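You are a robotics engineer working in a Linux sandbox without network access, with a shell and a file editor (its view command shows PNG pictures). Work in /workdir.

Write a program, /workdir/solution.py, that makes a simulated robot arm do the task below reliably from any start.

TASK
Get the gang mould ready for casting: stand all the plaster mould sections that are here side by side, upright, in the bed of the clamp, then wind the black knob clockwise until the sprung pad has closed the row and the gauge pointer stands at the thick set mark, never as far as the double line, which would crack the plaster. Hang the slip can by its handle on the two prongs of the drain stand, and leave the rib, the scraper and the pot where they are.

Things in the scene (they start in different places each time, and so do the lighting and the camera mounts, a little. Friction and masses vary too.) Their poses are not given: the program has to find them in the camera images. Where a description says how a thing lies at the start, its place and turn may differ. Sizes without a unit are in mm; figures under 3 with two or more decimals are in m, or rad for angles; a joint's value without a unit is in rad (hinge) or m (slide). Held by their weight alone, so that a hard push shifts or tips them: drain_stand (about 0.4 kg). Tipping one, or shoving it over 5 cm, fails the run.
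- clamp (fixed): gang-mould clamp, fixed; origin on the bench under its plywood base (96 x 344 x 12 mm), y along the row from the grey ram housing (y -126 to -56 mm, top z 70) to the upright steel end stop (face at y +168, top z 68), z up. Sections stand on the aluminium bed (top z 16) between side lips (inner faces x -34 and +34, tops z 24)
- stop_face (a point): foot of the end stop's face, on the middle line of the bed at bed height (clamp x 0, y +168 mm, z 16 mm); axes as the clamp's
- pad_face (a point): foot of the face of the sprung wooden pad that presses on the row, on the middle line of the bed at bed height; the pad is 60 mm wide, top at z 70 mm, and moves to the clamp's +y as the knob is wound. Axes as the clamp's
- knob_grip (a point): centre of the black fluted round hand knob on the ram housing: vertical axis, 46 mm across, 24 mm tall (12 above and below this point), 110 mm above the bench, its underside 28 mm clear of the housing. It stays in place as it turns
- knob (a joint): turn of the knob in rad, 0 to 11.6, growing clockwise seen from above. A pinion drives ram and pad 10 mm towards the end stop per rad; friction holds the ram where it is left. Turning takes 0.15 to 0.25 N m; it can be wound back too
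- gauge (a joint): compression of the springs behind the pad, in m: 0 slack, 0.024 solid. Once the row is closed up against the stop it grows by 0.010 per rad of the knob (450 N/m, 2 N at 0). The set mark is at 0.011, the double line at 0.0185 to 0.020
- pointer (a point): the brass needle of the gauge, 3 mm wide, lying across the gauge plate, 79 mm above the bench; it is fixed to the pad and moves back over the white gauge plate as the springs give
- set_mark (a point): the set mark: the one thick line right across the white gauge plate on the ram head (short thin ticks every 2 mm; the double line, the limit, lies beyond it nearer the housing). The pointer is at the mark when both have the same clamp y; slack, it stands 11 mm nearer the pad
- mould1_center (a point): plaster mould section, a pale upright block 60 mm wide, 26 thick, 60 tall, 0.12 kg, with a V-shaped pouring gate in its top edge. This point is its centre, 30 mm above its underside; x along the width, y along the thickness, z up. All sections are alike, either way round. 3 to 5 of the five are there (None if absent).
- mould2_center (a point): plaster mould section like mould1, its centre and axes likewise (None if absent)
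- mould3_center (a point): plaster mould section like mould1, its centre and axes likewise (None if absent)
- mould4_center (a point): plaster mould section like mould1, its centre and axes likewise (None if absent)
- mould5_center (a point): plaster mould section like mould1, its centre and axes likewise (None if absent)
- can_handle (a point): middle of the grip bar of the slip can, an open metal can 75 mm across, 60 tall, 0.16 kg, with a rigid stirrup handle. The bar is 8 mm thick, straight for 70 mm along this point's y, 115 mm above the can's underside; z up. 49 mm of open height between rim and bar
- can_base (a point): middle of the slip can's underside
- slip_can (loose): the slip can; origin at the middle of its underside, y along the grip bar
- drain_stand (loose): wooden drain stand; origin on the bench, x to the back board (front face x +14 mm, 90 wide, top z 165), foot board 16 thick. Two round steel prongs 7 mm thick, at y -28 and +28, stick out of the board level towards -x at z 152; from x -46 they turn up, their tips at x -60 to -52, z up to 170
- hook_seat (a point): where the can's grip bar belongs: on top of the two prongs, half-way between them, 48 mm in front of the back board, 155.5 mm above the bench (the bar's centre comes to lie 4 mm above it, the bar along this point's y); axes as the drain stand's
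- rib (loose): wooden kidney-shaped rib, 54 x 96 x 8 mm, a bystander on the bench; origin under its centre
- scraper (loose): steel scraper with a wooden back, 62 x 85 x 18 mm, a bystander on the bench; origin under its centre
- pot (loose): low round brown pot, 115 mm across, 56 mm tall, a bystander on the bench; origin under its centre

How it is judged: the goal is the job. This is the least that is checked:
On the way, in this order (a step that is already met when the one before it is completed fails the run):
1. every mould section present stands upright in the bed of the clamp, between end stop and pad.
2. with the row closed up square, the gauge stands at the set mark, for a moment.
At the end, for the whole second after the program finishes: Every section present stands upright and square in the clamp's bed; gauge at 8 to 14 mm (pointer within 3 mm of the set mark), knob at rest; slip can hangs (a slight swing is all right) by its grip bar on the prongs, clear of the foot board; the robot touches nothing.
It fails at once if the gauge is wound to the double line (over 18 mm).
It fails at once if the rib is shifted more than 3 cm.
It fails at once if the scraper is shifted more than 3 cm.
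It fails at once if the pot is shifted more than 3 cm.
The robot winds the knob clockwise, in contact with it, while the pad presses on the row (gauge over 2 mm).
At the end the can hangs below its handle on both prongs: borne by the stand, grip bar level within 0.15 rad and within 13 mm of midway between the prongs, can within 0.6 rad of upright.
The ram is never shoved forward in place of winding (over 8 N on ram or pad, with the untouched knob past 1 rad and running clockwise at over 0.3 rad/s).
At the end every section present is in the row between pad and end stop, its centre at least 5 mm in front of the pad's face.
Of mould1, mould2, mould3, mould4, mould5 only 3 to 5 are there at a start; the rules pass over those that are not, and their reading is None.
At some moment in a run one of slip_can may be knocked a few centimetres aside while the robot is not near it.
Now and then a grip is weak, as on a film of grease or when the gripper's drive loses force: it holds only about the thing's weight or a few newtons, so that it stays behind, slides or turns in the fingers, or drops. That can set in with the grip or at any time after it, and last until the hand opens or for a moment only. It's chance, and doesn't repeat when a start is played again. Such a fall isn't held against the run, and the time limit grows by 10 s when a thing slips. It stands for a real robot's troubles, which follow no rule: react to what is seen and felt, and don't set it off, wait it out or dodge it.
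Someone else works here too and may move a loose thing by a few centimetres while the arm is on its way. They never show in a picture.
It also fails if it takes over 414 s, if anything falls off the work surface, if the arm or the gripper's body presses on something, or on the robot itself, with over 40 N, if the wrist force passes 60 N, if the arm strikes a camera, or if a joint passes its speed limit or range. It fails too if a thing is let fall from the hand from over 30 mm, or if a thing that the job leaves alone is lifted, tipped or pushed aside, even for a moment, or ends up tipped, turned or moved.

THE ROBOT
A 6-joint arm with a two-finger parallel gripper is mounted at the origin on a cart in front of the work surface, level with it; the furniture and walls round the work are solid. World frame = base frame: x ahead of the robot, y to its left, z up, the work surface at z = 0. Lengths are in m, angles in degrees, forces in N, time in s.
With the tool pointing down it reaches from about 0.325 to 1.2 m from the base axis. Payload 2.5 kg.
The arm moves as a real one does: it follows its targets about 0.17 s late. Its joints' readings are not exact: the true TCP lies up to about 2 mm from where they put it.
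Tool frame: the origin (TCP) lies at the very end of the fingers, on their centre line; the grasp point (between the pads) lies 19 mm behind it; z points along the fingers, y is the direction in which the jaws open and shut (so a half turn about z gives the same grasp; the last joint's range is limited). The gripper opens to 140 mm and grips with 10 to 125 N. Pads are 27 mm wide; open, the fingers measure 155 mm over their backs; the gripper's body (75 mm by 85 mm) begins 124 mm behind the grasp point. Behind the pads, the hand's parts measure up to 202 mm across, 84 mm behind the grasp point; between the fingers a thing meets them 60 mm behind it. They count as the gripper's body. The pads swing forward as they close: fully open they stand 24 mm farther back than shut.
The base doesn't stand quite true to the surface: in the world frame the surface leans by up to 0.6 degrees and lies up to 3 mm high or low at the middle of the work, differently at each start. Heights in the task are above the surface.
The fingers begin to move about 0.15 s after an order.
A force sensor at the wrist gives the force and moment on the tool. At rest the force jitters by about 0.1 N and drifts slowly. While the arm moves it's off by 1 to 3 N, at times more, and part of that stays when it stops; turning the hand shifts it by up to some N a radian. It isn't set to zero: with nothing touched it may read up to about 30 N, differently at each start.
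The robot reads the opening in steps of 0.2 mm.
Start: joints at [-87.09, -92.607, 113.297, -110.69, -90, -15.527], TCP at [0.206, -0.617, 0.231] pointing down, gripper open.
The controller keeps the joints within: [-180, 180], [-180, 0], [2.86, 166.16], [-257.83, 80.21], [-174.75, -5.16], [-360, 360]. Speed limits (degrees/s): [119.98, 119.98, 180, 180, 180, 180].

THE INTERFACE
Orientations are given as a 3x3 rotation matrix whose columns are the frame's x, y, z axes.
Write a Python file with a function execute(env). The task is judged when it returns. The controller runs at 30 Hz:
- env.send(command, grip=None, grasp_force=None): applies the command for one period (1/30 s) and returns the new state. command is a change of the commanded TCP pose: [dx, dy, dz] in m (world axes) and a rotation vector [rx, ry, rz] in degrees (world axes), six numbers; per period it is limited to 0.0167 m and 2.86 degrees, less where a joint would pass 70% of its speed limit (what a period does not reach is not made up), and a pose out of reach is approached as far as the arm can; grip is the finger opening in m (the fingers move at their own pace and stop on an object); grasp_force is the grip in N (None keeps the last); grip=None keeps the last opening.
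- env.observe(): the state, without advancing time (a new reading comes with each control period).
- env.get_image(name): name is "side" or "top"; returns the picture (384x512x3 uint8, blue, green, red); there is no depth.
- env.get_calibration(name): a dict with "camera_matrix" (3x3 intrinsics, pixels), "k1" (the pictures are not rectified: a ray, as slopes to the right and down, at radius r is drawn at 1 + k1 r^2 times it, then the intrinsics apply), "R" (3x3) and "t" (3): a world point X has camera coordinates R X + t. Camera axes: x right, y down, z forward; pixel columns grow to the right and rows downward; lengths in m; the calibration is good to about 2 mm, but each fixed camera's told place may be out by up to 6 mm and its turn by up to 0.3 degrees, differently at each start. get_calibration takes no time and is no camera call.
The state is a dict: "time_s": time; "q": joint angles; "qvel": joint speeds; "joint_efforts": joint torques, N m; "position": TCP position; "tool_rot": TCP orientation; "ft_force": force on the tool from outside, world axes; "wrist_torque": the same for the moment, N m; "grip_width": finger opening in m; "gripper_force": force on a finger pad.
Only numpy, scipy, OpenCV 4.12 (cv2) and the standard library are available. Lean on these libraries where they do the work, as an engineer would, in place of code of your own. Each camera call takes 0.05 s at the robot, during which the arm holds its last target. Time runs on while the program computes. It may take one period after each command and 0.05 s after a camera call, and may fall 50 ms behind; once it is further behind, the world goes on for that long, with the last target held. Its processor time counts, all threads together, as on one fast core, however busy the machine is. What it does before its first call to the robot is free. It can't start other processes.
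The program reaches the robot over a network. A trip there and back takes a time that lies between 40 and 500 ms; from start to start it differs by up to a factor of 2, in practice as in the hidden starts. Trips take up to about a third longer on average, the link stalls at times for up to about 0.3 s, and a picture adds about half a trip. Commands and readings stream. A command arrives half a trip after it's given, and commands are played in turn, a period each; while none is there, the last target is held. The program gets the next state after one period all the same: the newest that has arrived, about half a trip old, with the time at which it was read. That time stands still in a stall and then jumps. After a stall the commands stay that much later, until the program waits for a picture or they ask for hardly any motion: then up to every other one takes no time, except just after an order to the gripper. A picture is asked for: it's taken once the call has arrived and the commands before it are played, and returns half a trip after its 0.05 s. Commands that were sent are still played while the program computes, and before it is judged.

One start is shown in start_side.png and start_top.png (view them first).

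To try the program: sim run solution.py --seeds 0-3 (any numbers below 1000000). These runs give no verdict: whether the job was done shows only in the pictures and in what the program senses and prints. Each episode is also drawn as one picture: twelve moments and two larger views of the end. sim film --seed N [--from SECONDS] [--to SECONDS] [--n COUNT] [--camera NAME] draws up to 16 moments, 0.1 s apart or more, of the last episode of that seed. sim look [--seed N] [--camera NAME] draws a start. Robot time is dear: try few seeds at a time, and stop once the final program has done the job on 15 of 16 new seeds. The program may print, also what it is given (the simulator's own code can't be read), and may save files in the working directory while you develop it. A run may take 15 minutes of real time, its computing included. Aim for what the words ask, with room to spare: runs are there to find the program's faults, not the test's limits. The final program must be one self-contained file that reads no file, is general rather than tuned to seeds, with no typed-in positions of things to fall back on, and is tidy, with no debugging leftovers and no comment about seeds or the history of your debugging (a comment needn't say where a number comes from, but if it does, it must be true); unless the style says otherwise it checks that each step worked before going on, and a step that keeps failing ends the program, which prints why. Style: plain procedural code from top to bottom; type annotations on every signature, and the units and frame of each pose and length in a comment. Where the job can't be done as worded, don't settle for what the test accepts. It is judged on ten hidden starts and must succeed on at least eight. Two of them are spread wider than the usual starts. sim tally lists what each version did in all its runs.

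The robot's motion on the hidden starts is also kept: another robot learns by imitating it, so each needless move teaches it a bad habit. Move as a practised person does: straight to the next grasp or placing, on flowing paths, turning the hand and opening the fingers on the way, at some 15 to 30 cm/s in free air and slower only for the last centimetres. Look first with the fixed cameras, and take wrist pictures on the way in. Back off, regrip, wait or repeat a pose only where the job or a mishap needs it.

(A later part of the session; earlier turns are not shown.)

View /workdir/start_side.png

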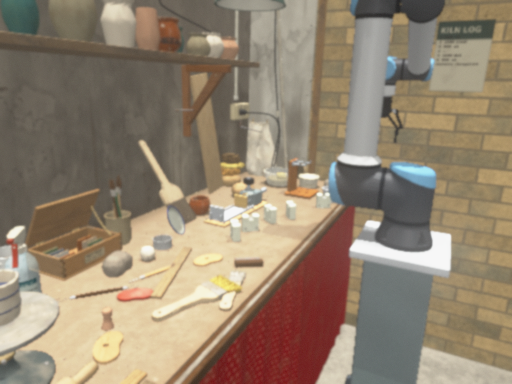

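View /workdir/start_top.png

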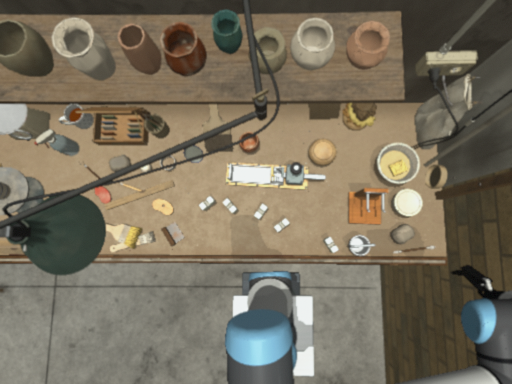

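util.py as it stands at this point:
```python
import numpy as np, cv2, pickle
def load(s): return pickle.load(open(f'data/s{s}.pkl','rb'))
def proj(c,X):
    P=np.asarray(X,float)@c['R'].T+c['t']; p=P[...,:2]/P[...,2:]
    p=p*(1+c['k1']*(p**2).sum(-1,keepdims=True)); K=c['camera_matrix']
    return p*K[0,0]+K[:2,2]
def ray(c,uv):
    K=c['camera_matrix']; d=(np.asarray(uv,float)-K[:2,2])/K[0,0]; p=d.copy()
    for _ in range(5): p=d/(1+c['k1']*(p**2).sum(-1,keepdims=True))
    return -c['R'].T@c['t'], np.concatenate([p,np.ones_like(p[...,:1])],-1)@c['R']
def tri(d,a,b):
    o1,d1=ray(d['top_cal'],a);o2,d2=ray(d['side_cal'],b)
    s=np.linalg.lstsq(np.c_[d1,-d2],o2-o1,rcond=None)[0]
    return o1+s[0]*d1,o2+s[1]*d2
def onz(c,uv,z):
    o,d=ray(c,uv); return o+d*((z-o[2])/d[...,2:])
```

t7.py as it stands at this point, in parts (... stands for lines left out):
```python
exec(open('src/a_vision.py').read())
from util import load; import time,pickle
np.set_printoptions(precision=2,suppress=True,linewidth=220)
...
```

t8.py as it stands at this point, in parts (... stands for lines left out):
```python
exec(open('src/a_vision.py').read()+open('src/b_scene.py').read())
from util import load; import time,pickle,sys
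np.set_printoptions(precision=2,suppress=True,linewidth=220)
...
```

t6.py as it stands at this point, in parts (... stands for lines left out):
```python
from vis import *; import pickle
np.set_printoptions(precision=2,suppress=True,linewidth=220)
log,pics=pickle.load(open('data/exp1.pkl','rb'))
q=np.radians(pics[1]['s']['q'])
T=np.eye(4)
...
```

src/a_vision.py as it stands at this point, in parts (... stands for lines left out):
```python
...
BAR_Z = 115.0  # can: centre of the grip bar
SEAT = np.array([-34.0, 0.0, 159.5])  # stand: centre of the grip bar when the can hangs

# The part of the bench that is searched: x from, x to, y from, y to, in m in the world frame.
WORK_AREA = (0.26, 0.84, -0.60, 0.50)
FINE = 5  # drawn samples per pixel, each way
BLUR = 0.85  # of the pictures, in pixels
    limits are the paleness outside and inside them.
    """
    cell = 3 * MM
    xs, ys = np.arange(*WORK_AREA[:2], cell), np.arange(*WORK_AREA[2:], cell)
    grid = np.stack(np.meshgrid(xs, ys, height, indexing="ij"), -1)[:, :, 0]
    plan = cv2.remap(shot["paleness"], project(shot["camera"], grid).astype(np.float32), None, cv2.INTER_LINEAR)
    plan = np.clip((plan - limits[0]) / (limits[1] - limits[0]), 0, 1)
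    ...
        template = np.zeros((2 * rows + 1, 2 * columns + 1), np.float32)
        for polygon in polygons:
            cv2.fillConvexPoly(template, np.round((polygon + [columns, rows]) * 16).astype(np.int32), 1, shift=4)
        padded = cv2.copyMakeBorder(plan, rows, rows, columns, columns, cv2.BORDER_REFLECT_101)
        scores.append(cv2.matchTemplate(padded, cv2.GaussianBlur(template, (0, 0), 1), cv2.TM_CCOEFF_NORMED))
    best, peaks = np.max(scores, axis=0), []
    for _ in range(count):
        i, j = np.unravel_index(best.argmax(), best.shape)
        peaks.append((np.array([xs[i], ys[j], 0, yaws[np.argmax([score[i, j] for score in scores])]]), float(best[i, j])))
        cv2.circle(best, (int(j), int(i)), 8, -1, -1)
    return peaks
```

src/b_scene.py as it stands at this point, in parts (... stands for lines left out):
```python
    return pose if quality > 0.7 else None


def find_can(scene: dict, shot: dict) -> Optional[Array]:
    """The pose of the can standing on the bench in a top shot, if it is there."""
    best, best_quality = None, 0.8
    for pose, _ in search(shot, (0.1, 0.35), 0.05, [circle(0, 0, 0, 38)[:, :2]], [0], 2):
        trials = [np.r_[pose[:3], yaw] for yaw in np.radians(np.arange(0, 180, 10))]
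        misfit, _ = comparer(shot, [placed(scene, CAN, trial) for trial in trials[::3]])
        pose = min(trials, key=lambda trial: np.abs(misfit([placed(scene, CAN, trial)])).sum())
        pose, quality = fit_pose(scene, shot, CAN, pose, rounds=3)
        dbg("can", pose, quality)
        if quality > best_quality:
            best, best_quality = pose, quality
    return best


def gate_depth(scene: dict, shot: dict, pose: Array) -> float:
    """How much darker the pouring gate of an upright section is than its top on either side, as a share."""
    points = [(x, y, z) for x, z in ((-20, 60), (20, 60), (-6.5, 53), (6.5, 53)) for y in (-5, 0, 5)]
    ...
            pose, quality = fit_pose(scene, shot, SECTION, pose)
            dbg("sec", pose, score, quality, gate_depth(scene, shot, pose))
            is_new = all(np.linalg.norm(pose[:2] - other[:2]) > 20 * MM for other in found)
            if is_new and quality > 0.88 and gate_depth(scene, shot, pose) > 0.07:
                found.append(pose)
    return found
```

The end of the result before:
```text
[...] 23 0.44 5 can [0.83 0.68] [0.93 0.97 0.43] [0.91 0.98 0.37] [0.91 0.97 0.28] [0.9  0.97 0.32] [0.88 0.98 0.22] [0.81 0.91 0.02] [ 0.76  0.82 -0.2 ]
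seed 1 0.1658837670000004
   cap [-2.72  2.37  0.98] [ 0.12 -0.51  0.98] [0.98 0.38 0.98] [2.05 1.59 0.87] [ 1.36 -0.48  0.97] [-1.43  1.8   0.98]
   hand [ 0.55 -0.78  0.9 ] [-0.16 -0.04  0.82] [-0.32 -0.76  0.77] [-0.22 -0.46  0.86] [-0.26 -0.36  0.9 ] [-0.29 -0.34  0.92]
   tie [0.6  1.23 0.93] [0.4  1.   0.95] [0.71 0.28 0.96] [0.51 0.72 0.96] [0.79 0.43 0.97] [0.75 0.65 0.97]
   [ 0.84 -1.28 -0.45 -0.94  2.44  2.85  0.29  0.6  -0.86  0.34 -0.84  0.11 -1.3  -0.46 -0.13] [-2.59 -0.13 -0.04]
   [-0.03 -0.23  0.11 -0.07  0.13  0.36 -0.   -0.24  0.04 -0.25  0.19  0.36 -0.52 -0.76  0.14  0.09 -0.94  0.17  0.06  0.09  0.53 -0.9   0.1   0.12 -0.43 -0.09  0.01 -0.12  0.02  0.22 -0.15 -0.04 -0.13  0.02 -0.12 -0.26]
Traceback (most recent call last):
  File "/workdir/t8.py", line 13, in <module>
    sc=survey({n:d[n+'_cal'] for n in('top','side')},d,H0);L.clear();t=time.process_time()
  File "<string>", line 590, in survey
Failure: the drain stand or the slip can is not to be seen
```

```bash
cd /workdir; cat > t9.py <<'E'
exec(open('src/a_vision.py').read()+open('src/b_scene.py').read())
from util import load; import time,pickle,sys
np.set_printoptions(precision=2,suppress=True,linewidth=220)
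H0=np.array([.2056,-.6166,.231,np.radians(-161.56),0]);L=[]
def dbg(*a): L.append(a)
ims=[];cans=[]
for s in range(24):
    d=load(s);L.clear()
    try: sc=survey({n:d[n+'_cal'] for n in('top','side')},d,H0)
    except Failure as e: pass
    for a in L:
        u,v=project(d['top_cal'],a[1][:3]+[0,0,.05]).astype(int) if a[0] in('sec','can') else (0,0)
        o=cv2.resize(d['top'][v-20:v+20,u-20:u+20],None,fx=4,fy=4,interpolation=cv2.INTER_CUBIC)
        if a[0]=='sec' and a[2]<.84 and a[2]+a[3]+min(a[4],.25)>1.72: cv2.putText(o,f'{s} {a[2]+a[3]+min(a[4],.25):.2f}',(0,15),0,.5,(0,0,255));ims.append(o)
    a=[a for a in L if a[0]=='can'][0];u,v=project(d['top_cal'],a[1][:3]+[0,0,.05]).astype(int)
    o=cv2.resize(d['top'][v-20:v+20,u-20:u+20],None,fx=4,fy=4,interpolation=cv2.INTER_CUBIC)
    for p in (project(d['top_cal'],to_world({'bench':np.zeros(3)},a[1],np.r_[[[0,-42,115],[0,42,115]],circle(0,0,60,37.5,8)]))-[u-20,v-20]+.5)*4: cv2.circle(o,tuple(map(int,p)),2,(0,0,255),-1)
    cans.append(o)
ims=cans+ims
ims+=[ims[0]*0]*(-len(ims)%12)
cv2.imwrite('m.png',np.vstack([np.hstack(ims[i:i+12]) for i in range(0,len(ims),12)]))
log,pics=pickle.load(open('data/exp1.pkl','rb'))
for i in range(538,586): print(i,round(log[i][0][2]*1e3,1),round(log[i][3]['time_s'],3),round(log[i][3]['position'][2]*1e3,2),end=' | ')
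E
export OMP_NUM_THREADS=1 OPENBLAS_NUM_THREADS=1; python3 t9.py
```

View /workdir/m.png

```text
538 94.8 33.358 100.0 | 539 90.9 33.392 100.0 | 540 86.1 33.425 100.0 | 541 80.4 33.467 100.03 | 542 74.1 33.5 100.03 | 543 67.2 33.533 100.03 | 544 59.9 33.567 100.06 | 545 52.5 33.617 100.01 | 546 45.1 33.65 100.02 | 547 37.8 33.683 100.01 | 548 30.9 33.717 100.01 | 549 24.6 33.742 100.03 | 550 18.9 33.775 100.02 | 551 14.1 33.808 99.9 | 552 10.2 33.842 99.48 | 553 7.3 33.875 98.52 | 554 5.6 33.908 97.05 | 555 5.0 33.942 95.05 | 556 5.0 33.975 92.4 | 557 5.0 34.0 89.82 | 558 5.0 34.0 89.82 | 559 5.0 34.033 85.73 | 560 5.0 34.067 80.88 | 561 5.0 34.1 75.36 | 562 5.0 34.133 69.23 | 563 5.0 34.217 53.21 | 564 5.0 34.25 47.31 | 565 5.0 34.283 41.48 | 566 5.0 34.308 37.12 | 567 5.0 34.342 31.41 | 568 5.0 34.375 25.99 | 569 5.0 34.392 23.5 | 570 5.0 34.392 23.5 | 571 5.0 34.392 23.5 | 572 5.0 34.392 23.5 | 573 5.0 34.392 23.5 | 574 5.0 34.567 7.94 | 575 5.0 34.567 7.94 | 576 5.0 34.567 7.94 | 577 5.0 34.6 6.94 | 578 5.0 34.633 6.32 | 579 5.0 34.667 5.88 | 580 5.0 34.7 5.57 | 581 5.0 34.817 5.16 | 582 5.0 34.842 5.13 | 583 4.9 34.842 5.13 | 584 4.9 34.867 5.14 | 585 4.9 34.9 5.09 |
```

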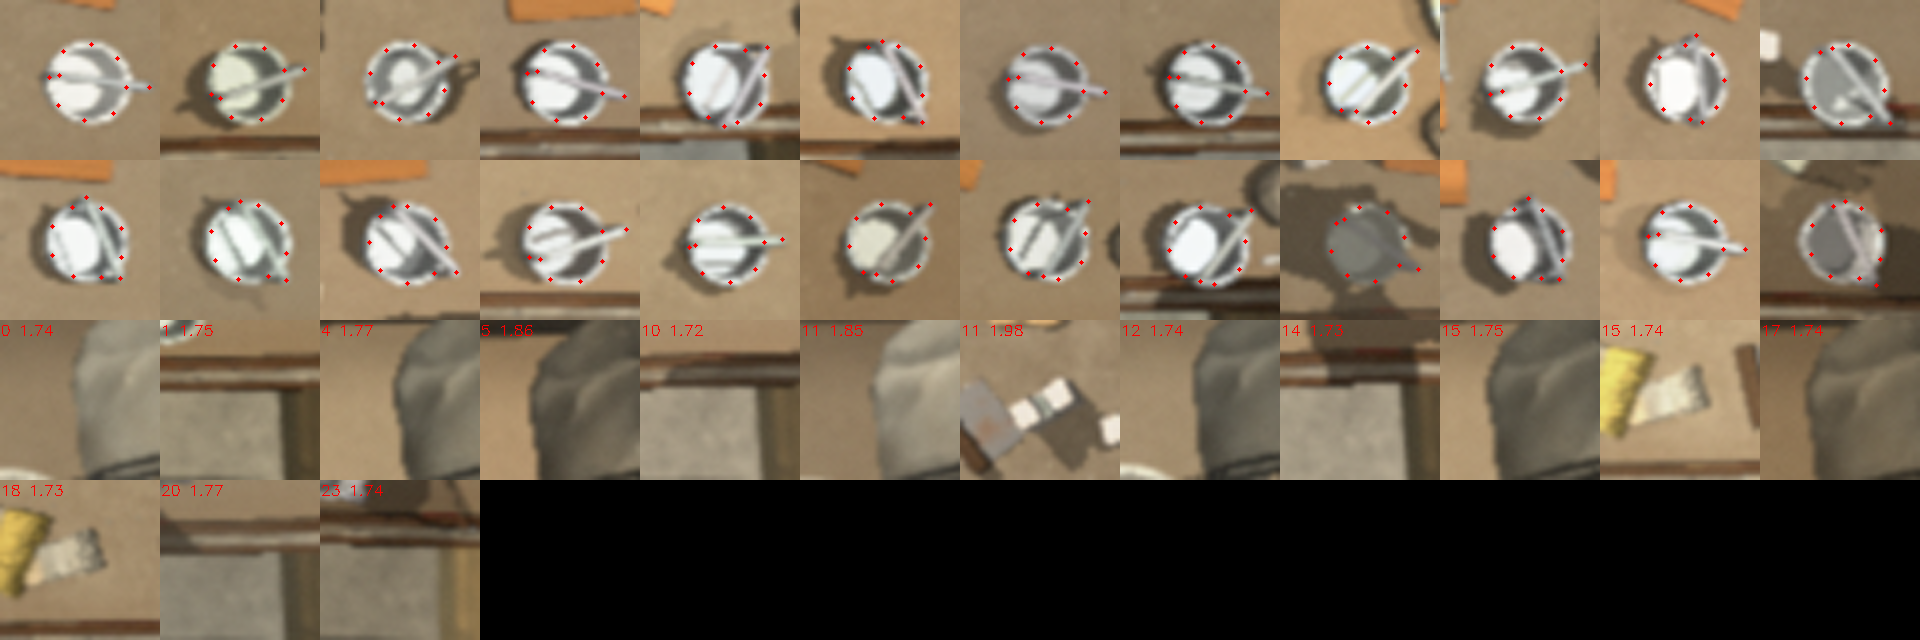

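```bash
cd /workdir; python3 - <<'E'
s=open('src/a_vision.py').read()
s=s.replace('''    xs, ys = np.arange(*WORK_AREA[:2], cell), np.arange(*WORK_AREA[2:], cell)
''','''    rim = int(np.linalg.norm(np.vstack(outlines), axis=1).max() * MM / cell) + 5
    xs, ys = (np.arange(low - rim * cell, high + rim * cell, cell) for low, high in WORK_AREA)
''').replace('''        padded = cv2.copyMakeBorder(plan, rows, rows, columns, columns, cv2.BORDER_REFLECT_101)
        scores.append(cv2.matchTemplate(padded,''','''        part = plan[rim - rows:rows - rim, rim - columns:columns - rim]
        scores.append(cv2.matchTemplate(part,''').replace('''        peaks.append((np.array([xs[i], ys[j], 0, yaws[np.argmax([score[i, j] for score in scores])]]), float(best[i, j])))
''','''        yaw = yaws[np.argmax([score[i, j] for score in scores])]
        peaks.append((np.array([xs[i + rim], ys[j + rim], 0, yaw]), float(best[i, j])))
''').replace("WORK_AREA = (0.26, 0.84, -0.60, 0.50)","WORK_AREA = ((0.30, 0.78), (-0.54, 0.47))").replace("# The part of the bench that is searched: x from, x to, y from, y to, in m in the world frame.","# The part of the bench that is searched: the range of x and of y, in m in the world frame.")
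open('src/a_vision.py','w').write(s)
s=open('src/b_scene.py').read()
a=s.index("def find_can");b=s.index("def gate_depth")
s=s[:a]+'''def find_can(scene: dict, shot: dict) -> Optional[Array]:
    """The pose of the can standing on the bench in a top shot, if it is there."""
    best, best_merit = None, 1.45
    for pose, score in search(shot, (0.1, 0.35), 0.05, [circle(0, 0, 0, 38)[:, :2]], [0], 2):
        trials = [np.r_[pose[:3], yaw] for yaw in np.radians(np.arange(0, 180, 10))]
        misfit, _ = comparer(shot, [placed(scene, CAN, trial) for trial in trials[::3]])
        pose = min(trials, key=lambda trial: np.abs(misfit([placed(scene, CAN, trial)])).sum())
        pose, quality = fit_pose(scene, shot, CAN, pose, rounds=3)
        dbg("can", pose, score, quality)
        if score + quality > best_merit:
            best, best_merit = pose, score + quality
    return best


'''+s[b:]
s=s.replace("if is_new and quality > 0.88 and gate_depth(scene, shot, pose) > 0.07:","if is_new and score + quality + min(gate_depth(scene, shot, pose), 0.2) > 1.84:")
open('src/b_scene.py','w').write(s)
E
cat > src/c_motion.py <<'E'

# ---------------------------------------------------------------- moving the arm

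PERIOD = 1 / 30
FAST, NEAR, SLOW = 0.28, 0.12, 0.04  # m/s: in free air, beside things, and over the last millimetres
SPIN = np.radians(78)  # rad/s of the hand
LIGHT_GRIP, KNOB_GRIP = 15.0, 20.0  # N; the arm is stiff, so a light grip is what lets things give


def hand_matrix(hand: Array) -> Array:
    """The orientation of a hand pose: x the way the jaws move, z from the TCP towards the wrist."""
    return turn(hand[3]) @ Rotation.from_rotvec([hand[4], 0, 0]).as_matrix()


def last_joint(hand: Array) -> float:
    """The last joint's angle (rad) for a hand pose that points down."""
    return arm_heading(hand) - hand[3] - np.pi / 2


def sensed_hand(state: dict) -> Array:
    """The hand pose that a state reports, for a hand that points down."""
    yaw = np.arctan2(state["tool_rot"][1, 1], state["tool_rot"][0, 1])
    joints = np.radians(state["q"])
    turns = np.round((joints[0] - joints[5] - np.pi / 2 - yaw) / (2 * np.pi))
    return np.r_[state["position"], yaw + 2 * np.pi * turns, 0]


def hand_at(point: Array, yaw: float, near: float) -> Array:
    """The downward hand pose at a world point (m) with its jaws along yaw, turned least from the yaw near (rad)."""
    hand = np.r_[point, near + wrap_half(yaw - near), 0]
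    while abs(last_joint(hand)) > np.radians(330):
        hand[3] += np.pi * np.sign(last_joint(hand))
    return hand


def raised(hand: Array, height: float) -> Array:
    """The hand pose with the TCP at another world z (m)."""
    return np.r_[hand[:2], height, hand[3:]]


def step(rig: dict, hand: Array) -> dict:
    """Command a hand pose for one period, with the rig's opening (mm) and grip (N); returns the newest state."""
    rotation = Rotation.from_matrix(hand_matrix(hand) @ hand_matrix(rig["hand"]).T).as_rotvec(degrees=True)
    rig["state"] = rig["env"].send([*(hand[:3] - rig["hand"][:3]), *rotation], rig["opening"] * MM, rig["grip"])
    rig["hand"] = hand.copy()
    return rig["state"]


def pause(rig: dict, seconds: float) -> None:
    """Hold the hand still."""
    for _ in range(round(seconds / PERIOD)):
        step(rig, rig["hand"])


def width(rig: dict) -> float:
    """The opening of the fingers as last read (mm)."""
    return rig["state"]["grip_width"] / MM


def travel(rig: dict, legs: list[tuple[Array, float]], keep: float = 0.0) -> bool:
    """Flow through hand poses, each given with the speed (m/s) of the leg that leads to it.

    Brakes and returns False if the wrist feels a collision or the fingers close to less than keep (mm).
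    """
    poses = np.array([rig["hand"]] + [hand for hand, _ in legs])
    changes = np.diff(poses, axis=0)
    times = np.maximum(np.linalg.norm(changes[:, :3], axis=1) / [speed for _, speed in legs],
                       np.linalg.norm(changes[:, 3:], axis=1) / SPIN)
    knots = np.r_[0, np.cumsum(times + 1e-6)]
    ticks = np.arange(-4, knots[-1] / PERIOD + 6) * PERIOD
    path = np.stack([np.interp(ticks, knots, column) for column in poses.T], 1)
    path = convolve1d(path, np.hanning(13) / np.hanning(13).sum(), axis=0, mode="nearest")
    calm = rig["state"]["ft_force"]
    for i, hand in enumerate(path):
        state = step(rig, hand)
        if np.linalg.norm(state["ft_force"] - calm) > 25 or width(rig) < keep:
            dbg("brake", state["time_s"], state["ft_force"] - calm, width(rig))
            for share in (0.7, 0.4, 0.2):
                step(rig, rig["hand"] + share * (hand - path[max(i - 1, 0)]))
            return False
    return True


def move(rig: dict, legs: list[tuple[Array, float]]) -> None:
    """Travel through free air with the empty hand."""
    if not travel(rig, legs):
        raise Failure("the hand ran into something on its way")


def close_fingers(rig: dict, force: float) -> float:
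    """Close the fingers with a force (N) until they rest on something; returns their opening (mm)."""
    start, rig["opening"], rig["grip"] = width(rig), 0.0, force
    readings = []
    for _ in range(75):
        state = step(rig, rig["hand"])
        readings.append((state["time_s"], width(rig)))
        earlier = [opening for time, opening in readings if time < state["time_s"] - 0.06]
        if earlier and abs(earlier[-1] - width(rig)) < 0.5 and width(rig) < start - 2:
            break
    return width(rig)


def open_fingers(rig: dict, opening: float) -> None:
    """Let go: open to an opening (mm) and give the fingers the time they need to come free."""
    rig["opening"] = opening
    pause(rig, 0.25)


# ---------------------------------------------------------------- keeping clear of things

def surface(solid: dict) -> Array:
    """World points (m) that fill the plan of a placed shape's faces, 4 mm apart or so, at their heights."""
    points = []
    for start, end in zip(solid["starts"], solid["ends"]):
        corners = solid["points"][start:end]
        for here, there in zip(corners, np.roll(corners, 1, axis=0)):
            points.append(np.linspace(here, there, 2 + int(np.linalg.norm(here[:2] - there[:2]) / (4 * MM))))
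    return np.vstack(points)


def obstacles(scene: dict, without: Optional[Array] = None) -> Array:
    """World points (m) on the edges of all known things, except the one with a given pose."""
    things = [(SECTION_EDGES, pose) for pose in scene["loose"] + row_poses(scene)]
    things += [(CLAMP_EDGES, scene["clamp"]), (STAND_EDGES, scene["stand"]), (CAN_EDGES, scene["can"])]
    return np.vstack([to_world(scene, pose, edges) for edges, pose in things if pose is not without])


def edges(shape: dict) -> Array:
    """Points (mm, the shape's frame) along a shape's edges, about 4 mm apart."""
    points = []
    for start, end in zip(shape["starts"], shape["ends"]):
        corners = shape["points"][start:end]
        for here, there in zip(corners, np.roll(corners, 1, axis=0)):
            points.append(np.linspace(here, there, 2 + int(np.linalg.norm(here - there) / 4)))
    return np.unique(np.round(np.vstack(points), 1), axis=0)


SECTION_EDGES, CLAMP_EDGES, STAND_EDGES, CAN_EDGES = map(edges, (SECTION, clamp_shape(8), STAND, CAN))


def hand_room(points: Array, hand: Array, opening: float) -> float:
    """The gap (mm) between world points (m) and the hand with its way out, at a hand pose and an opening (mm)."""
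    x, y, z = ((points - hand[:3]) @ hand_matrix(hand) / MM).T
    tips = tips_back(opening)
    parts = [(opening / 2 + 8, 14, tips), (opening / 2 + 31, 19, tips + 60), (70, 45, 140)]  # half sizes, and where each begins
    return float(min(np.max([abs(x) - half_x, abs(y) - half_y, start - z], axis=0).min() for half_x, half_y, start in parts))


def skyline(points: Array, start: Array, end: Array, radius: float) -> float:
    """The greatest world z (m) of the points within a radius (m) of the way between two places, seen from above."""
    way = end[:2] - start[:2]
    along = np.clip((points[:, :2] - start[:2]) @ way / max(way @ way, 1e-9), 0, 1)
    near = np.linalg.norm(points[:, :2] - start[:2] - along[:, None] * way, axis=1) < radius
    return float(points[near, 2].max(initial=0))


def cruise_z(points: Array, start: Array, end: Array) -> float:
    """The TCP's world z (m) at which the empty hand clears the world points (m) between two hand poses."""
    return max(skyline(points, start, end, 0.06) + 0.02, skyline(points, start, end, 0.085) - 0.045, 0.085)


def over(rig: dict, points: Array, goal: Array) -> list[tuple[Array, float]]:
    """Legs that take the empty hand up, over the world points (m), and to a hand pose above the things there."""
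    here = rig["hand"]
    first = raised(here, max(here[2], cruise_z(points, here, here)))
    stations = np.linspace(first, goal, 6)
    for i in range(1, 5):
        stations[i, 2] = max(stations[i, 2], cruise_z(points, stations[i - 1], stations[i + 1]))
    stations[0, 2] = max(stations[0, 2], cruise_z(points, stations[0], stations[1]))
    for i in range(1, 5):  # no dips between two high stretches
        stations[i, 2] = max(stations[i, 2], min(stations[:i, 2].max(), stations[i + 1:, 2].max()))
    return [(station, FAST) for station in stations]


def descend(rig: dict, points: Array, goal: Array, top: float) -> bool:
    """Take the open hand over the world points (m) and down to a hand pose round a thing whose top is at world z top (m)."""
    above = raised(goal, max(top + 0.02, cruise_z(points, goal, goal)))
    legs = over(rig, points, above) + [(raised(goal, top + 0.008), FAST), (goal, NEAR)]
    return travel(rig, legs)

E
cat > src/d_task.py <<'E'

# ---------------------------------------------------------------- looking on the way

def viewpoint(rig: dict, scene: dict, goal: Array, watch: Array) -> Array:
    """A hand pose on the way to a goal pose, close to it, from which the top camera sees world points (m)."""
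    points, here = obstacles(scene), rig["hand"]
    options = [goal[:2] + radius * turn(angle)[:2, 0] for radius in np.arange(0, 0.25, 0.02)
               for angle in np.linspace(0, 2 * np.pi, 1 + round(radius * 200), endpoint=False)]

    def cost(place: Array) -> float:
        rest = np.linalg.norm(goal[:2] - place)
        return np.linalg.norm(place - here[:2]) + 1.3 * rest + 3 * max(rest - 0.12, 0)

    for place in sorted(options, key=cost):
        if np.linalg.norm(place) > 0.36 and place[0] < max(0.67, goal[0] + 0.001):
            hand = np.r_[place, 0.1, goal[3], 0]
            if view_margin(scene["cameras"]["top"], arm_balls(hand, rig["opening"]), watch) > 0:
                done, rest = np.linalg.norm(place - here[:2]), np.linalg.norm(goal[:2] - place)
                left = (goal[3] - here[3]) * rest / (done + rest + 1e-6)
                hand[2:4] = max(0.1, cruise_z(points, hand, goal)), goal[3] - np.clip(left, -0.5, 0.5)
                if view_margin(scene["cameras"]["top"], arm_balls(hand, rig["opening"]), watch) > 0:
                    return hand
    raise Failure("there is no place from which the camera sees the work")


def look(rig: dict, scene: dict, goal: Array, watch: Array) -> dict:
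    """Move towards a goal hand pose and take a top shot that shows world points (m), calibrating as well."""
    move(rig, over(rig, obstacles(scene), viewpoint(rig, scene, goal, watch)))
    pause(rig, 0.2)
    image = rig["env"].get_image("top")
    mark_cap(scene, image, rig["hand"])
    if sum(name == "side" for name, _, _ in scene["marks"]) < 2:
        mark_hand(scene, rig["env"].get_image("side"), rig["hand"], rig["opening"])
    if not scene["marks"]:
        raise Failure("the cameras do not see the robot's hand")
    calibrate(scene)
    if not scene["ties"]:
        tie_views(scene)
        calibrate(scene)
    step(rig, rig["hand"])
    return make_shot(scene["cameras"]["top"], image, arm_balls(rig["hand"], rig["opening"]))


def outline_of(scene: dict, pose: Array, half_x: float, half_y: float, height: float) -> Array:
    """World points (m) round a thing: a ring of given half sizes, on the bench and at a height (all mm)."""
    ring = circle(0, 0, 0, 1, 8) * [half_x, half_y, 0]
    return to_world(scene, pose, np.vstack([ring, ring + height * UP]))


def in_view(scene: dict, shot: dict, pose: Array) -> bool:
    """Whether the arm leaves the place of a section free in a top shot."""
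    columns, rows = project(shot["camera"], outline_of(scene, pose, 36, 20, TALL)).round().astype(int).T
    return not shot["hidden"][rows, columns].any()


def update_sections(scene: dict, shot: dict) -> None:
    """Bring the list of loose sections up to date with a top shot."""
    found = [pose for pose in find_sections(scene, shot) if in_view(scene, shot, pose)]
    unseen = []
    for old in scene["loose"]:
        gaps = [np.linalg.norm(old[:2] - new[:2]) for new in found]
        if gaps and min(gaps) < 3 * MM:
            new = found[np.argmin(gaps)]
            dbg("again", (new - old)[:2] * 1e3, np.degrees(wrap_half(new[3] - old[3])))
            new += np.r_[old[:3] - new[:3], wrap_half(old[3] - new[3])] / 2
        elif not (gaps and min(gaps) < 45 * MM) and not in_view(scene, shot, old):
            unseen.append(old)
    scene["loose"] = found + unseen


# ---------------------------------------------------------------- the sections

GRIP_DEPTH = 28.0  # mm of a section between the pads
ROW_GAP = 2.0  # mm left between neighbours, for the pad to close


def section_grasp(scene: dict, pose: Array, near: float) -> tuple[Array, float, float]:
    """The hand pose for a section, across its width and turned least from yaw near, with opening and room (mm)."""
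    hand = hand_at(to_world(scene, pose, (0, 0, TALL - GRIP_DEPTH - tips_back(WIDTH))), pose[3], near)
    points = obstacles(scene, pose)
    for opening in (84.0, 78.0, 72.0, 68.0):
        room = hand_room(points, hand, opening)
        if room > (opening - WIDTH) / 2 - 3:
            break
    return hand, opening, room


def next_slot(scene: dict) -> tuple[float, float]:
    """The clamp y (mm) at which the next section enters the bed, and that at which it is set down."""
    wall = min(scene["row"]) - THICK / 2 if scene["row"] else STOP_Y
    slack = min(12.0, (wall - scene["ram"] - THICK) / 2)
    return wall - THICK / 2 - slack, wall - THICK / 2 - min(ROW_GAP, slack)


def porch(scene: dict) -> Array:
    """The world point (m) on the bench beside the bed from which the next section is led in."""
    return to_world(scene, scene["clamp"], (-72, next_slot(scene)[0], 0))


def choose_section(rig: dict, scene: dict) -> Array:
    """The pose of the section to fetch next: one with room for the fingers, a free way and a short trip."""
    def cost(pose: Array) -> float:
        _, _, room = section_grasp(scene, pose, 0)
        blocked = skyline(obstacles(scene, pose), pose, porch(scene), 0.047) > 0.04
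        trip = np.linalg.norm(pose[:2] - rig["hand"][:2]) - 0.5 * np.linalg.norm(pose[:2] - porch(scene)[:2])
        return trip + 0.15 * blocked + 0.1 * max(6 - room, 0)

    return min(scene["loose"], key=cost)


def bed_yaw(scene: dict, near: float) -> float:
    """The hand's yaw (rad) over the bed that is nearest to a yaw."""
    return hand_at(scene["clamp"][:3], scene["clamp"][3], near)[3]


def fetch_yaw(rig: dict, scene: dict, pose: Array) -> float:
    """The hand's yaw (rad) for a section, chosen with the turn to the bed, and later at the knob, in mind."""
    def cost(yaw: float) -> float:
        at_bed = bed_yaw(scene, yaw)
        to_knob = max(winding_yaw(scene) - at_bed, 0)
        return abs(yaw - rig["hand"][3]) + abs(at_bed - yaw) + to_knob / len(scene["loose"])

    nearest = hand_at(pose[:3], pose[3], rig["hand"][3])[3]
    return min((hand_at(pose[:3], pose[3], nearest + half)[3] for half in (0, np.pi, -np.pi)), key=cost)


def set_in_bed(rig: dict, scene: dict) -> bool:
    """Carry the section in the hand to the end of the row and let it go; False if it is lost or meets something."""
    entry, slot = next_slot(scene)
    hang = (TALL - GRIP_DEPTH - tips_back(WIDTH)) * MM  # of the section's underside below the TCP
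    yaw = bed_yaw(scene, rig["hand"][3])

    def holding(x: float, y: float, z: float) -> Array:
        return np.r_[to_world(scene, scene["clamp"], (x, y, z)) + hang * UP, yaw, 0]

    here, points = rig["hand"], obstacles(scene)
    beside, inside = holding(-72, entry, LIP_Z + 12), holding(0, entry, LIP_Z + 10)
    front = to_local(scene["clamp"], here[:3])[0] < -80
    if front and max(skyline(points, here, beside, 0.047) if np.linalg.norm(here[:2] - beside[:2]) else 0, 0) < beside[2] - hang - 0.008:
        legs = [(raised(here, beside[2]), NEAR), (beside, FAST), (inside, 0.2)]
    else:
        height = max(skyline(points, here, inside, 0.048), inside[2] - hang) + 0.012 + hang
        legs = [(raised(here, height), 0.2), (raised(inside, height), FAST), (inside, 0.15)]
    dbg("carry", len(legs), legs[0][0][2])
    legs += [(holding(0, (entry + slot) / 2, LIP_Z + 2), 0.06), (holding(0, slot, BED_Z + 1.2), SLOW)]
    if not travel(rig, legs, keep=WIDTH - 6):
        return False
    pause(rig, 0.1)
    open_fingers(rig, 84)
    scene["row"].append(slot)
    return True


def load_sections(rig: dict, scene: dict) -> None:
    """Stand every loose section in the bed."""
    for _ in range(scene["count"] + 6):
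        if len(scene["row"]) == scene["count"]:
            return
        pose = choose_section(rig, scene)
        goal, rig["opening"], _ = section_grasp(scene, pose, fetch_yaw(rig, scene, pose))
        shot = look(rig, scene, goal, outline_of(scene, pose, 44, 30, TALL))
        update_sections(scene, shot)
        seen = [new for new in scene["loose"] if np.linalg.norm(new[:2] - pose[:2]) < 0.05 and in_view(scene, shot, new)]
        if not seen:
            raise Failure("lost")
        pose = min(seen, key=lambda new: np.linalg.norm(new[:2] - pose[:2]))
        goal, rig["opening"], room = section_grasp(scene, pose, goal[3])
        dbg("grasp", goal, rig["opening"], room)
        if not descend(rig, obstacles(scene, pose), goal, to_world(scene, pose, (0, 0, TALL))[2]):
            raise Failure("hit")
        held = close_fingers(rig, LIGHT_GRIP)
        dbg("held", held)
        scene["loose"] = [other for other in scene["loose"] if other is not pose]
        if abs(held - WIDTH) > 4 or not set_in_bed(rig, scene):
            raise Failure("dropped")
    raise Failure("the sections keep failing to reach the bed")


# ---------------------------------------------------------------- the knob

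def closed_pad(scene: dict) -> float:
    """The clamp y (mm) of the pad's face when the row is closed up against the end stop."""
    return STOP_Y - THICK * scene["count"]


def turn_needed(scene: dict) -> float:
    """The clockwise turn of the knob (rad) that brings the gauge to the set mark."""
    return (closed_pad(scene) + SET_MARK - scene["ram"]) / RAM_PER_RAD


def winding_yaw(scene: dict) -> float:
    """The least yaw (rad) at which the hand can take the knob and wind it all the way in one grip."""
    return last_joint(np.r_[to_world(scene, scene["clamp"], KNOB), 0]) - np.radians(345) + turn_needed(scene)


def knob_grasp(rig: dict, scene: dict) -> Array:
    """The hand pose at the knob."""
    return np.r_[to_world(scene, scene["clamp"], KNOB - 20 * UP), max(rig["hand"][3], winding_yaw(scene)), 0]


def wind(rig: dict, scene: dict) -> None:
    """Take the knob, turn it by what the gauge needs, and let go."""
    goal = knob_grasp(rig, scene)
    rig["opening"] = 70
    if not descend(rig, obstacles(scene), goal, goal[2] + 0.03):
        raise Failure("the hand met something at the knob")
    pause(rig, 0.2)
    calm = rig["state"]["ft_force"]
    held = close_fingers(rig, KNOB_GRIP)
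    dbg("knob", held, rig["state"]["ft_force"] - calm, turn_needed(scene), rig["state"]["time_s"])
    rates = np.convolve(np.ones(int(abs(turn_needed(scene)) / SPIN / PERIOD) + 1), np.hanning(15))
    for change in rates / rates.sum() * turn_needed(scene):
        push = rig["state"]["ft_force"] - calm
        step(rig, rig["hand"] + np.r_[push[:2] * 1.5e-6, 0, -change, 0])
    pause(rig, 0.3)
    dbg("wound", rig["hand"] - goal)
    open_fingers(rig, 64)
    scene["ram"] += turn_needed(scene) * RAM_PER_RAD
    scene["row"] = list(STOP_Y - THICK * (np.arange(scene["count"]) + 0.5))


# ---------------------------------------------------------------- the can

def hang_can(rig: dict, scene: dict) -> None:
    """Take the can by its grip bar and hang it on the prongs."""
    below = 17.0  # mm by which the finger tips reach past the bar's centre
    goal = hand_at(to_world(scene, scene["can"], (0, 0, BAR_Z - below)), scene["can"][3], rig["hand"][3])
    shot = look(rig, scene, goal, outline_of(scene, scene["can"], 55, 55, 90))
    scene["can"] = find_can(scene, shot)
    goal = hand_at(to_world(scene, scene["can"], (0, 0, BAR_Z - below)), scene["can"][3], goal[3])
    rig["opening"] = 44
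    descend(rig, obstacles(scene, scene["can"]), goal, goal[2] + 0.022)
    dbg("held", close_fingers(rig, LIGHT_GRIP))
    yaw = hand_at(scene["stand"][:3], scene["stand"][3], goal[3])[3]

    def holding(x: float, y: float, z: float) -> Array:
        return np.r_[to_world(scene, scene["stand"], (x, y, z - below)), yaw, 0]

    x, y, _ = to_local(scene["stand"], goal[:3])
    level = 187.0
    legs = [(raised(goal, goal[2] + 0.04), 0.15)]
    if x > -130:
        legs.append((np.r_[holding(-125, y * 0.6, level)[:3], (yaw + goal[3]) / 2, 0], 0.2))
    legs += [(holding(-100, 0, level), 0.2), (holding(SEAT[0], 0, level), NEAR), (holding(SEAT[0], 0, SEAT[2] + 8), 0.08),
             (holding(SEAT[0], 0, SEAT[2] + 1), 0.025)]
    dbg("hang", travel(rig, legs, keep=4))
    pause(rig, 0.1)
    open_fingers(rig, 36)
    look(rig, scene, rig["hand"], outline_of(scene, pose_on(scene["stand"], SEAT - BAR_Z * UP), 45, 45, 115))


def execute(env: Any) -> None:
    """Do the job, or print why it had to stop."""
    cv2.setNumThreads(1)
    state = env.observe()
    rig = {"env": env, "state": state, "hand": sensed_hand(state), "opening": 140.0, "grip": LIGHT_GRIP}
    try:
        names = ("top", "side")
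        scene = survey({name: env.get_calibration(name) for name in names},
                       {name: env.get_image(name) for name in names}, rig["hand"])
        DEV["scene"], DEV["rig"] = scene, rig
        load_sections(rig, scene)
        row = pose_on(scene["clamp"], (0, (STOP_Y + min(scene["row"]) - 13) / 2, BED_Z))
        look(rig, scene, knob_grasp(rig, scene), outline_of(scene, row, 40, (STOP_Y - min(scene["row"]) + 13) / 2 + 8, TALL))
        wind(rig, scene)
        hang_can(rig, scene)
    except Failure as failure:
        print(f"Stopped: {failure}.")
E
cat > src/z_dev.py <<'E'


import pickle, copy, os, time, traceback
DEV = {"log": [], "pics": [], "dbg": []}
np.set_printoptions(precision=3, suppress=True, linewidth=220)
def dbg(*a):
    DEV["dbg"].append((DEV["log"][-1][3]["time_s"] if DEV["log"] else 0, *copy.deepcopy(a)))
class Rec:
    def __init__(s, env): s.env = env
    def observe(s): return s.env.observe()
    def get_calibration(s, n): return s.env.get_calibration(n)
    def get_image(s, n):
        im = s.env.get_image(n); sc = DEV.get("scene"); r = DEV.get("rig")
        DEV["pics"].append(dict(name=n, image=im, cal=s.env.get_calibration(n), t=s.env.observe()["time_s"], hand=r and r["hand"].copy(), opening=r and r["opening"],
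                                scene=sc and copy.deepcopy({k: v for k, v in sc.items() if k != "first"})))
        return im
    def send(s, c, g=None, f=None):
        st = s.env.send(c, g, f); r = DEV.get("rig")
        DEV["log"].append((r and r["hand"].copy(), g, f, st)); return st
_execute = execute
def execute(env):
    try: _execute(Rec(env))
    except Exception as e:
        if not type(e).__name__.startswith(("Stop","Motion")): traceback.print_exc(file=__import__("sys").stdout)
        raise
    finally:
        sc = DEV.get("scene")
        pickle.dump(dict(log=DEV["log"], pics=DEV["pics"], dbg=DEV["dbg"], scene=sc and {k: v for k, v in sc.items() if k != "first"}), open(OUT, "wb"))
E
cat > run.sh <<'E'
#!/bin/bash
# usage: run.sh seed...
cd /workdir; mkdir -p runs
for s in "$@"; do
  (cat src/a_vision.py src/b_scene.py src/c_motion.py src/d_task.py src/z_dev.py $EXTRA; echo "OUT='runs/last.pkl'") > dev.py
  rm -f runs/last.pkl; sim run dev.py --seeds $s | grep -v '^1 run'; mv runs/last.pkl runs/r$s.pkl
done
E
chmod +x run.sh; cat > show.py <<'E'
import pickle,sys,numpy as np
np.set_printoptions(precision=3,suppress=True,linewidth=220)
r=pickle.load(open(f'runs/r{sys.argv[1]}.pkl','rb')); skip=sys.argv[2].split(',') if len(sys.argv)>2 else ['calib','sec']
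for d in r['dbg']:
    if d[1] not in skip: print(round(d[0],1),*[round(float(x),3) if isinstance(x,(float,np.floating)) else x for x in d[1:]])
E
export OMP_NUM_THREADS=1 OPENBLAS_NUM_THREADS=1; python3 t8.py 2>&1| cut -c1-200; python3 - <<'E'
import re
s=open('/workdir/src/c_motion.py').read()
a=s.index("def surface");b=s.index("def obstacles")
open('/workdir/src/c_motion.py','w').write(s[:a]+s[b:])
E
```

```text
0 0.46 5 can [0.92 0.79] [0.94 0.96 0.26] [0.94 0.98 0.28] [0.93 0.97 0.38] [0.93 0.97 0.35] [0.87 0.96 0.42] [ 0.69  0.84 -0.03] [0.67 0.77 0.09]
1 0.44 4 can [0.93 0.73] [0.93 0.96 0.37] [0.92 0.97 0.26] [0.89 0.97 0.32] [0.86 0.96 0.3 ] [0.66 0.73 0.02] [0.65 0.73 0.08] [0.65 0.73 0.09]
2 0.42 5 can [0.93 0.78] [0.93 0.96 0.39] [0.91 0.96 0.26] [0.91 0.98 0.44] [0.87 0.98 0.36] [0.85 0.96 0.32] [0.67 0.73 0.01]
3 0.46 5 can [0.92 0.8 ] [0.94 0.97 0.31] [0.94 0.98 0.31] [0.93 0.97 0.26] [0.89 0.98 0.28] [0.88 0.97 0.33] [0.68 0.74 0.08] [0.66 0.68 0.15]
4 0.46 4 can [0.88 0.77] [0.93 0.98 0.26] [0.91 0.97 0.24] [0.91 0.97 0.25] [0.89 0.98 0.26] [ 0.67  0.83 -0.02] [0.66 0.72 0.11] [0.66 0.71 0.09]
5 0.49 5 can [0.9  0.74] [0.92 0.97 0.27] [0.92 0.97 0.33] [0.91 0.97 0.28] [0.9  0.96 0.3 ] [0.84 0.98 0.27] [0.68 0.71 0.08] [0.66 0.7  0.15]
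6 0.43 5 can [0.92 0.75] [0.95 0.99 0.27] [0.94 0.97 0.25] [0.93 0.98 0.22] [0.93 0.97 0.26] [0.91 0.98 0.23] [ 0.68  0.83 -0.04] [0.67 0.75 0.09]
7 0.48 3 can [0.92 0.8 ] [0.91 0.98 0.31] [0.91 0.98 0.31] [0.9  0.98 0.29] [0.68 0.71 0.13] [ 0.67  0.86 -0.02] [ 0.67  0.82 -0.  ]
8 0.49 4 can [0.84 0.73] [0.9  0.97 0.25] [0.89 0.97 0.27] [0.88 0.98 0.27] [0.86 0.98 0.31] [ 0.67  0.85 -0.05] [0.67 0.71 0.08] [0.66 0.66 0.11]
9 0.42 4 can [0.91 0.85] [0.93 0.97 0.31] [0.92 0.97 0.27] [0.91 0.97 0.37] [0.9  0.98 0.26] [ 0.68  0.78 -0.16] [0.67 0.66 0.12] [0.66 0.89 0.06]
10 0.47 3 can [0.93 0.77] [0.95 0.97 0.29] [0.94 0.97 0.31] [0.93 0.97 0.26] [0.69 0.78 0.05] [0.67 0.78 0.11] [0.66 0.75 0.03]
11 0.51 5 can [0.88 0.82] [0.93 0.98 0.42] [0.93 0.98 0.28] [0.92 0.97 0.43] [0.91 0.98 0.25] [0.76 0.97 0.39] [0.68 0.7  0.1 ] [0.66 0.73 0.17]
12 0.45 5 can [0.91 0.8 ] [0.95 0.98 0.23] [0.94 0.97 0.26] [0.93 0.98 0.34] [0.92 0.98 0.32] [0.88 0.96 0.31] [0.68 0.7  0.07] [0.66 0.7  0.1 ]
13 0.47 3 can [0.92 0.77] [0.95 0.98 0.29] [0.93 0.98 0.3 ] [0.91 0.98 0.26] [0.67 0.73 0.03] [0.67 0.72 0.11]
14 0.42 5 can [0.88 0.83] [0.94 0.97 0.24] [0.93 0.96 0.2 ] [0.91 0.83 0.37] [0.89 0.97 0.2 ] [0.85 0.94 0.32] [0.7  0.77 0.06] [0.67 0.89 0.05]
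15 0.5 3 can [0.9 0.8] [0.93 0.98 0.29] [0.93 0.98 0.2 ] [0.92 0.98 0.31] [ 0.71  0.83 -0.04] [0.67 0.67 0.12] [0.66 0.9  0.02] [0.66 0.89 0.05]
16 0.44 5 can [0.93 0.77] [0.95 0.97 0.25] [0.92 0.97 0.31] [0.92 0.97 0.29] [0.92 0.97 0.27] [0.88 0.97 0.34] [ 0.69  0.81 -0.02] [0.67 0.69 0.15]
17 0.45 5 can [0.89 0.74] [0.94 0.95 0.36] [0.94 0.97 0.34] [0.94 0.98 0.33] [0.93 0.97 0.33] [0.93 0.96 0.36] [ 0.66  0.7  -0.02] [0.65 0.67 0.08]
18 0.46 3 can [0.89 0.82] [0.93 0.98 0.27] [0.92 0.98 0.34] [0.91 0.97 0.27] [ 0.69  0.78 -0.09] [0.67 0.76 0.04] [0.67 0.89 0.05] [0.67 0.73 0.08]
19 0.46 3 can [0.89 0.78] [0.94 0.96 0.31] [0.93 0.96 0.32] [0.85 0.95 0.31] [ 0.71  0.88 -0.23] [0.69 0.77 0.05] [0.66 0.75 0.01] [0.66 0.73 0.13]
20 0.44 3 can [0.9 0.8] [0.91 0.97 0.38] [0.91 0.98 0.33] [0.9  0.98 0.32] [0.69 0.87 0.06] [0.68 0.85 0.05] [ 0.67  0.75 -0.  ] [ 0.66  0.84 -0.01]
21 0.45 3 can [0.9  0.78] [0.93 0.98 0.36] [0.93 0.96 0.34] [0.92 0.96 0.3 ] [0.68 0.69 0.08] [ 0.67  0.85 -0.02] [0.66 0.7  0.06] [0.66 0.7  0.02]
22 0.43 3 can [0.9  0.74] [0.93 0.96 0.31] [0.91 0.97 0.34] [0.88 0.97 0.41] [ 0.7   0.77 -0.01] [0.67 0.75 0.02] [0.67 0.71 0.12] [0.66 0.71 0.12]
23 0.38 5 can [0.87 0.8 ] [0.93 0.97 0.42] [0.91 0.98 0.37] [0.9  0.97 0.32] [0.9  0.97 0.28] [0.88 0.98 0.22] [0.68 0.79 0.14] [0.68 0.78 0.07]
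seed 1 0.1594531229999987
   cap [-2.72  2.37  0.98] [ 0.13 -0.49  0.98] [0.96 0.39 0.98] [1.98 1.62 0.87] [ 1.37 -0.48  0.97] [-1.32  1.82  0.98]
   hand [ 0.55 -0.78  0.9 ] [-0.16 -0.04  0.82] [-0.29 -0.7   0.77] [-0.23 -0.45  0.86] [-0.26 -0.36  0.9 ] [-0.29 -0.33  0.92]
   tie [0.61 1.05 0.93] [0.42 1.05 0.95] [0.82 0.3  0.96] [0.55 0.69 0.96] [0.75 0.52 0.97] [0.67 0.64 0.97]
   [ 0.86 -1.29 -0.38 -0.94  2.44  2.82  0.27  0.54 -0.82  0.39 -0.85  0.09 -1.28 -0.32  0.06] [-2.55 -0.09  0.02]
   [-0.03 -0.23  0.1  -0.07  0.12  0.35  0.   -0.24  0.05 -0.25  0.18  0.32 -0.5  -0.78  0.16  0.1  -0.94  0.18  0.06  0.1   0.48 -0.91  0.09  0.11 -0.4  -0.02  0.03 -0.22 -0.07  0.23 -0.18 -0.03 -0.1
seed 2 0.16582137700000033
   cap [-0.5   0.39  0.97] [ 0.51 -2.98  0.98] [ 0.5  -1.54  0.98] [ 0.81 -1.4   0.96] [0.07 0.38 0.96] [ 1.13 -1.89  0.98] [-1.09 -0.85  0.96]
   hand [-1.89  1.1   0.89] [-0.93 -0.41  0.89] [-0.53 -0.28  0.86] [-0.55 -0.49  0.74] [-0.99 -1.    0.72] [-0.75 -0.21  0.85] [-0.86 -0.33  0.9 ]
   tie [ 0.94 -0.07  0.92] [1.2  0.85 0.97] [0.96 0.99 0.92] [0.81 0.52 0.94] [0.61 0.79 0.98] [0.9  1.83 0.95]
   [ 0.73 -0.41 -0.53  0.19 -0.59  0.85 -1.28 -1.61  0.27 -0.9  -0.12  0.19 -1.51  0.18  1.51] [-3.01  0.05  0.43]
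   [ 0.16 -0.86 -0.01 -0.14 -0.23  0.87  0.21  0.1  -0.1   0.2  -0.19 -0.09 -0.17  0.12 -0.2   0.01  0.47 -0.85  0.22  0.4  -0.65  0.27  0.03 -0.06  0.71 -0.54  0.17  0.08 -0.    0.28 -0.15 -0.34 -0.0
  0.29  0.16 -0.12 -0.56]
seed 3 0.17880648799999932
   cap [0.78 0.19 0.98] [ 0.51 -0.56  0.98] [ 0.63 -0.04  0.98] [0.86 0.73 0.97] [ 0.57 -0.24  0.98] [ 2.42 -0.39  0.97] [0.26 2.7  0.98]
   hand [ 0.25 -2.62  0.92] [ 0.08 -1.35  0.8 ] [ 0.3  -1.37  0.85] [ 0.05 -1.4   0.88] [ 0.21 -1.8   0.88] [ 0.16 -1.49  0.89] [ 0.02 -1.22  0.89]
   tie [-0.73  3.    0.94] [-0.81  2.49  0.94] [-0.35  2.42  0.94] [-0.4   1.41  0.96] [-0.    1.89  0.93] [0.17 1.51 0.97]
   [ 0.31  0.76 -0.92  0.89  0.42  0.92  1.65  0.4  -0.17 -0.01 -1.85 -0.78 -3.71  1.23 -0.11] [-7.42  0.35 -0.03]
   [ 0.39 -0.11  0.11  0.   -0.02  0.4   0.03  0.11 -0.05 -0.05 -0.15  0.02 -0.21 -0.58  0.11  0.01  0.16  0.13 -0.02  0.27 -0.99  0.23 -0.07  0.26  0.13 -1.17  0.05  0.04  0.   -0.06  0.17 -0.14  0.0
 -0.08 -0.16 -0.05 -0.18]
seed 4 0.1383196669999993
   cap [0.73 2.11 0.96] [-1.89  0.63  0.95] [-0.35  0.4   0.96] [-1.77  0.23  0.96] [-1.33  0.35  0.97] [-1.96  2.31  0.96]
   hand [-0.54  0.71  0.92] [-0.03 -0.12  0.89] [ 0.24 -0.45  0.76] [0.11 0.01 0.86] [-0.32 -0.13  0.9 ] [-0.44  0.38  0.89]
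   tie [0.61 0.12 0.93] [-0.05  0.18  0.96] [0.05 0.01 0.96] [ 0.19 -0.23  0.97] [-0.06  0.1   0.96]
   [-0.75  0.13  1.   -0.56  1.55  0.19 -0.63 -1.03 -0.45  0.44  0.23  0.42 -0.73 -0.26 -0.17] [-1.46 -0.08 -0.05]
   [-0.8   0.27 -0.02 -0.07  0.48 -0.21 -0.03  0.09 -0.61 -0.02 -0.23  0.35  0.45  0.12 -0.1  -0.09 -0.23  0.06  0.17  0.12  0.32 -0.94  0.29 -0.34 -0.19 -0.1   0.21 -0.04  0.1  -0.   -0.09  0.17  0. 
seed 5 0.1687858490000007
   cap [-0.63  1.01  0.95] [0.48 0.19 0.96] [ 0.52 -0.55  0.96] [3.9  0.08 0.96] [ 0.12 -0.69  0.96] [0.2  1.43 0.96]
   hand [-0.1  -0.64  0.81] [ 0.22 -0.41  0.86] [ 0.26 -1.    0.9 ] [ 0.3  -0.92  0.89] [-0.   -0.48  0.89] [ 0.02 -0.53  0.92]
   tie [0.34 1.24 0.9 ] [0.2  1.32 0.89] [0.16 0.92 0.93] [0.01 1.2  0.93] [-0.14  1.48  0.92] [-1.04  1.7   0.96]
   [-0.07  0.07  0.7  -0.06  0.75  1.01 -0.05 -0.69 -0.35  0.8  -0.95  0.32 -2.48  0.28  1.11] [-4.96  0.08  0.32]
   [ 0.36 -0.07  0.09 -0.01 -0.01 -0.16 -0.07 -0.12  0.17  0.42 -0.07  0.34 -1.24 -0.12 -0.09  0.25 -0.1   0.4   0.07  0.   -0.   -0.79  0.08  0.05 -0.22 -0.09 -0.   -0.12 -0.25  0.22  0.02  0.04  0.1
seed 6 0.16193434500000237
   cap [ 0.05 -0.27  0.98] [1.22 2.18 0.97] [ 0.79 -0.01  0.97] [ 1.25 -0.37  0.97] [-0.18  1.27  0.98] [ 2.15 -0.22  0.98] [0.88 1.39 0.99]
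   hand [ 0.69 -1.6   0.84] [-0.17 -0.09  0.9 ] [ 0.05 -0.49  0.74] [ 0.03 -0.05  0.89] [-0.23 -0.31  0.88] [ 0.02 -0.    0.92] [ 0.13 -0.18  0.9 ]
   tie [-1.45  0.77  0.94] [-0.92  0.96  0.94] [-0.69  0.44  0.96] [-0.43  0.77  0.96] [-0.35  0.8   0.94] [-0.27  0.8   0.95]
   [ 0.48  0.26 -1.15  0.77  0.43  0.38  0.82  0.81  0.4  -0.28 -1.16 -0.59 -1.06  0.18  0.29] [-2.12  0.05  0.08]
   [ 0.66  0.14 -0.12  0.14 -0.32 -1.03  0.19 -0.05  0.01  0.05 -0.03  0.3  -0.4   0.38 -0.02 -0.13  0.62 -0.75  0.22  0.09 -0.73  0.26  0.01 -0.11  0.16 -0.8  -0.09  0.05  0.12 -0.01 -0.03 -0.14 -0.1
  0.03  0.01 -0.12 -0.18]
seed 7 0.15847396199999864
   cap [1.87 0.85 0.98] [-1.04  0.09  0.98] [-0.36  0.67  0.98] [-0.8  -0.76  0.98] [-1.66  2.6   0.98]
   hand [-0.85 -0.94  0.92] [-0.57 -0.7   0.82] [-0.71 -0.48  0.79] [-0.85 -0.16  0.86] [-0.86 -0.32  0.9 ]
   tie [1.62 0.16 0.85] [ 1.71 -0.09  0.92] [1.03 0.11 0.86] [1.26 0.33 0.93] [0.88 1.13 0.96]
   [ 1.54 -0.17 -0.59  0.82  1.47  0.12  0.28 -0.82 -0.79  0.05 -1.07  0.58 -1.11  0.46  0.69] [-2.22  0.13  0.2 ]
   [-0.7  -0.29  0.17 -0.11  0.23  0.   -0.01  0.37 -0.16 -0.37  0.14  0.13 -0.34  0.37  0.21 -0.1   0.36 -1.14  0.23  0.09 -0.3  -0.18 -0.46  0.2   0.07  0.08 -0.22 -0.05  0.03 -0.56]
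seed 8 0.1679059400000007
   cap [2.46 0.76 0.96] [-1.54  0.54  0.97] [-0.34 -0.15  0.96] [-1.06 -0.8   0.96] [-0.43  1.94  0.96]
   hand [ 1.12 -2.76  0.89] [-0.3  -0.32  0.75] [-0.29 -0.18  0.81] [-0.31 -0.13  0.91] [-0.09 -0.26  0.93]
   tie [1.13 0.89 0.91] [1.01 0.81 0.94] [1.21 0.61 0.97] [0.99 0.35 0.94] [0.55 0.27 0.95] [0.35 0.64 0.97]
   [ 0.94  0.15  0.8   1.49  0.97 -0.11  1.64  0.54 -0.79  1.02 -1.57 -0.02 -1.23 -0.32 -0.22] [-2.46 -0.09 -0.06]
   [-0.55 -0.26  0.06  0.19  0.7  -0.39  0.09  0.13 -0.06  0.2   0.06 -0.02  0.18  0.61  0.14 -0.02 -0.31 -0.92 -0.08  0.09 -0.03 -0.14 -0.09 -0.16 -0.33  0.09 -0.17  0.12  0.08  0.04  0.15 -0.19]
```

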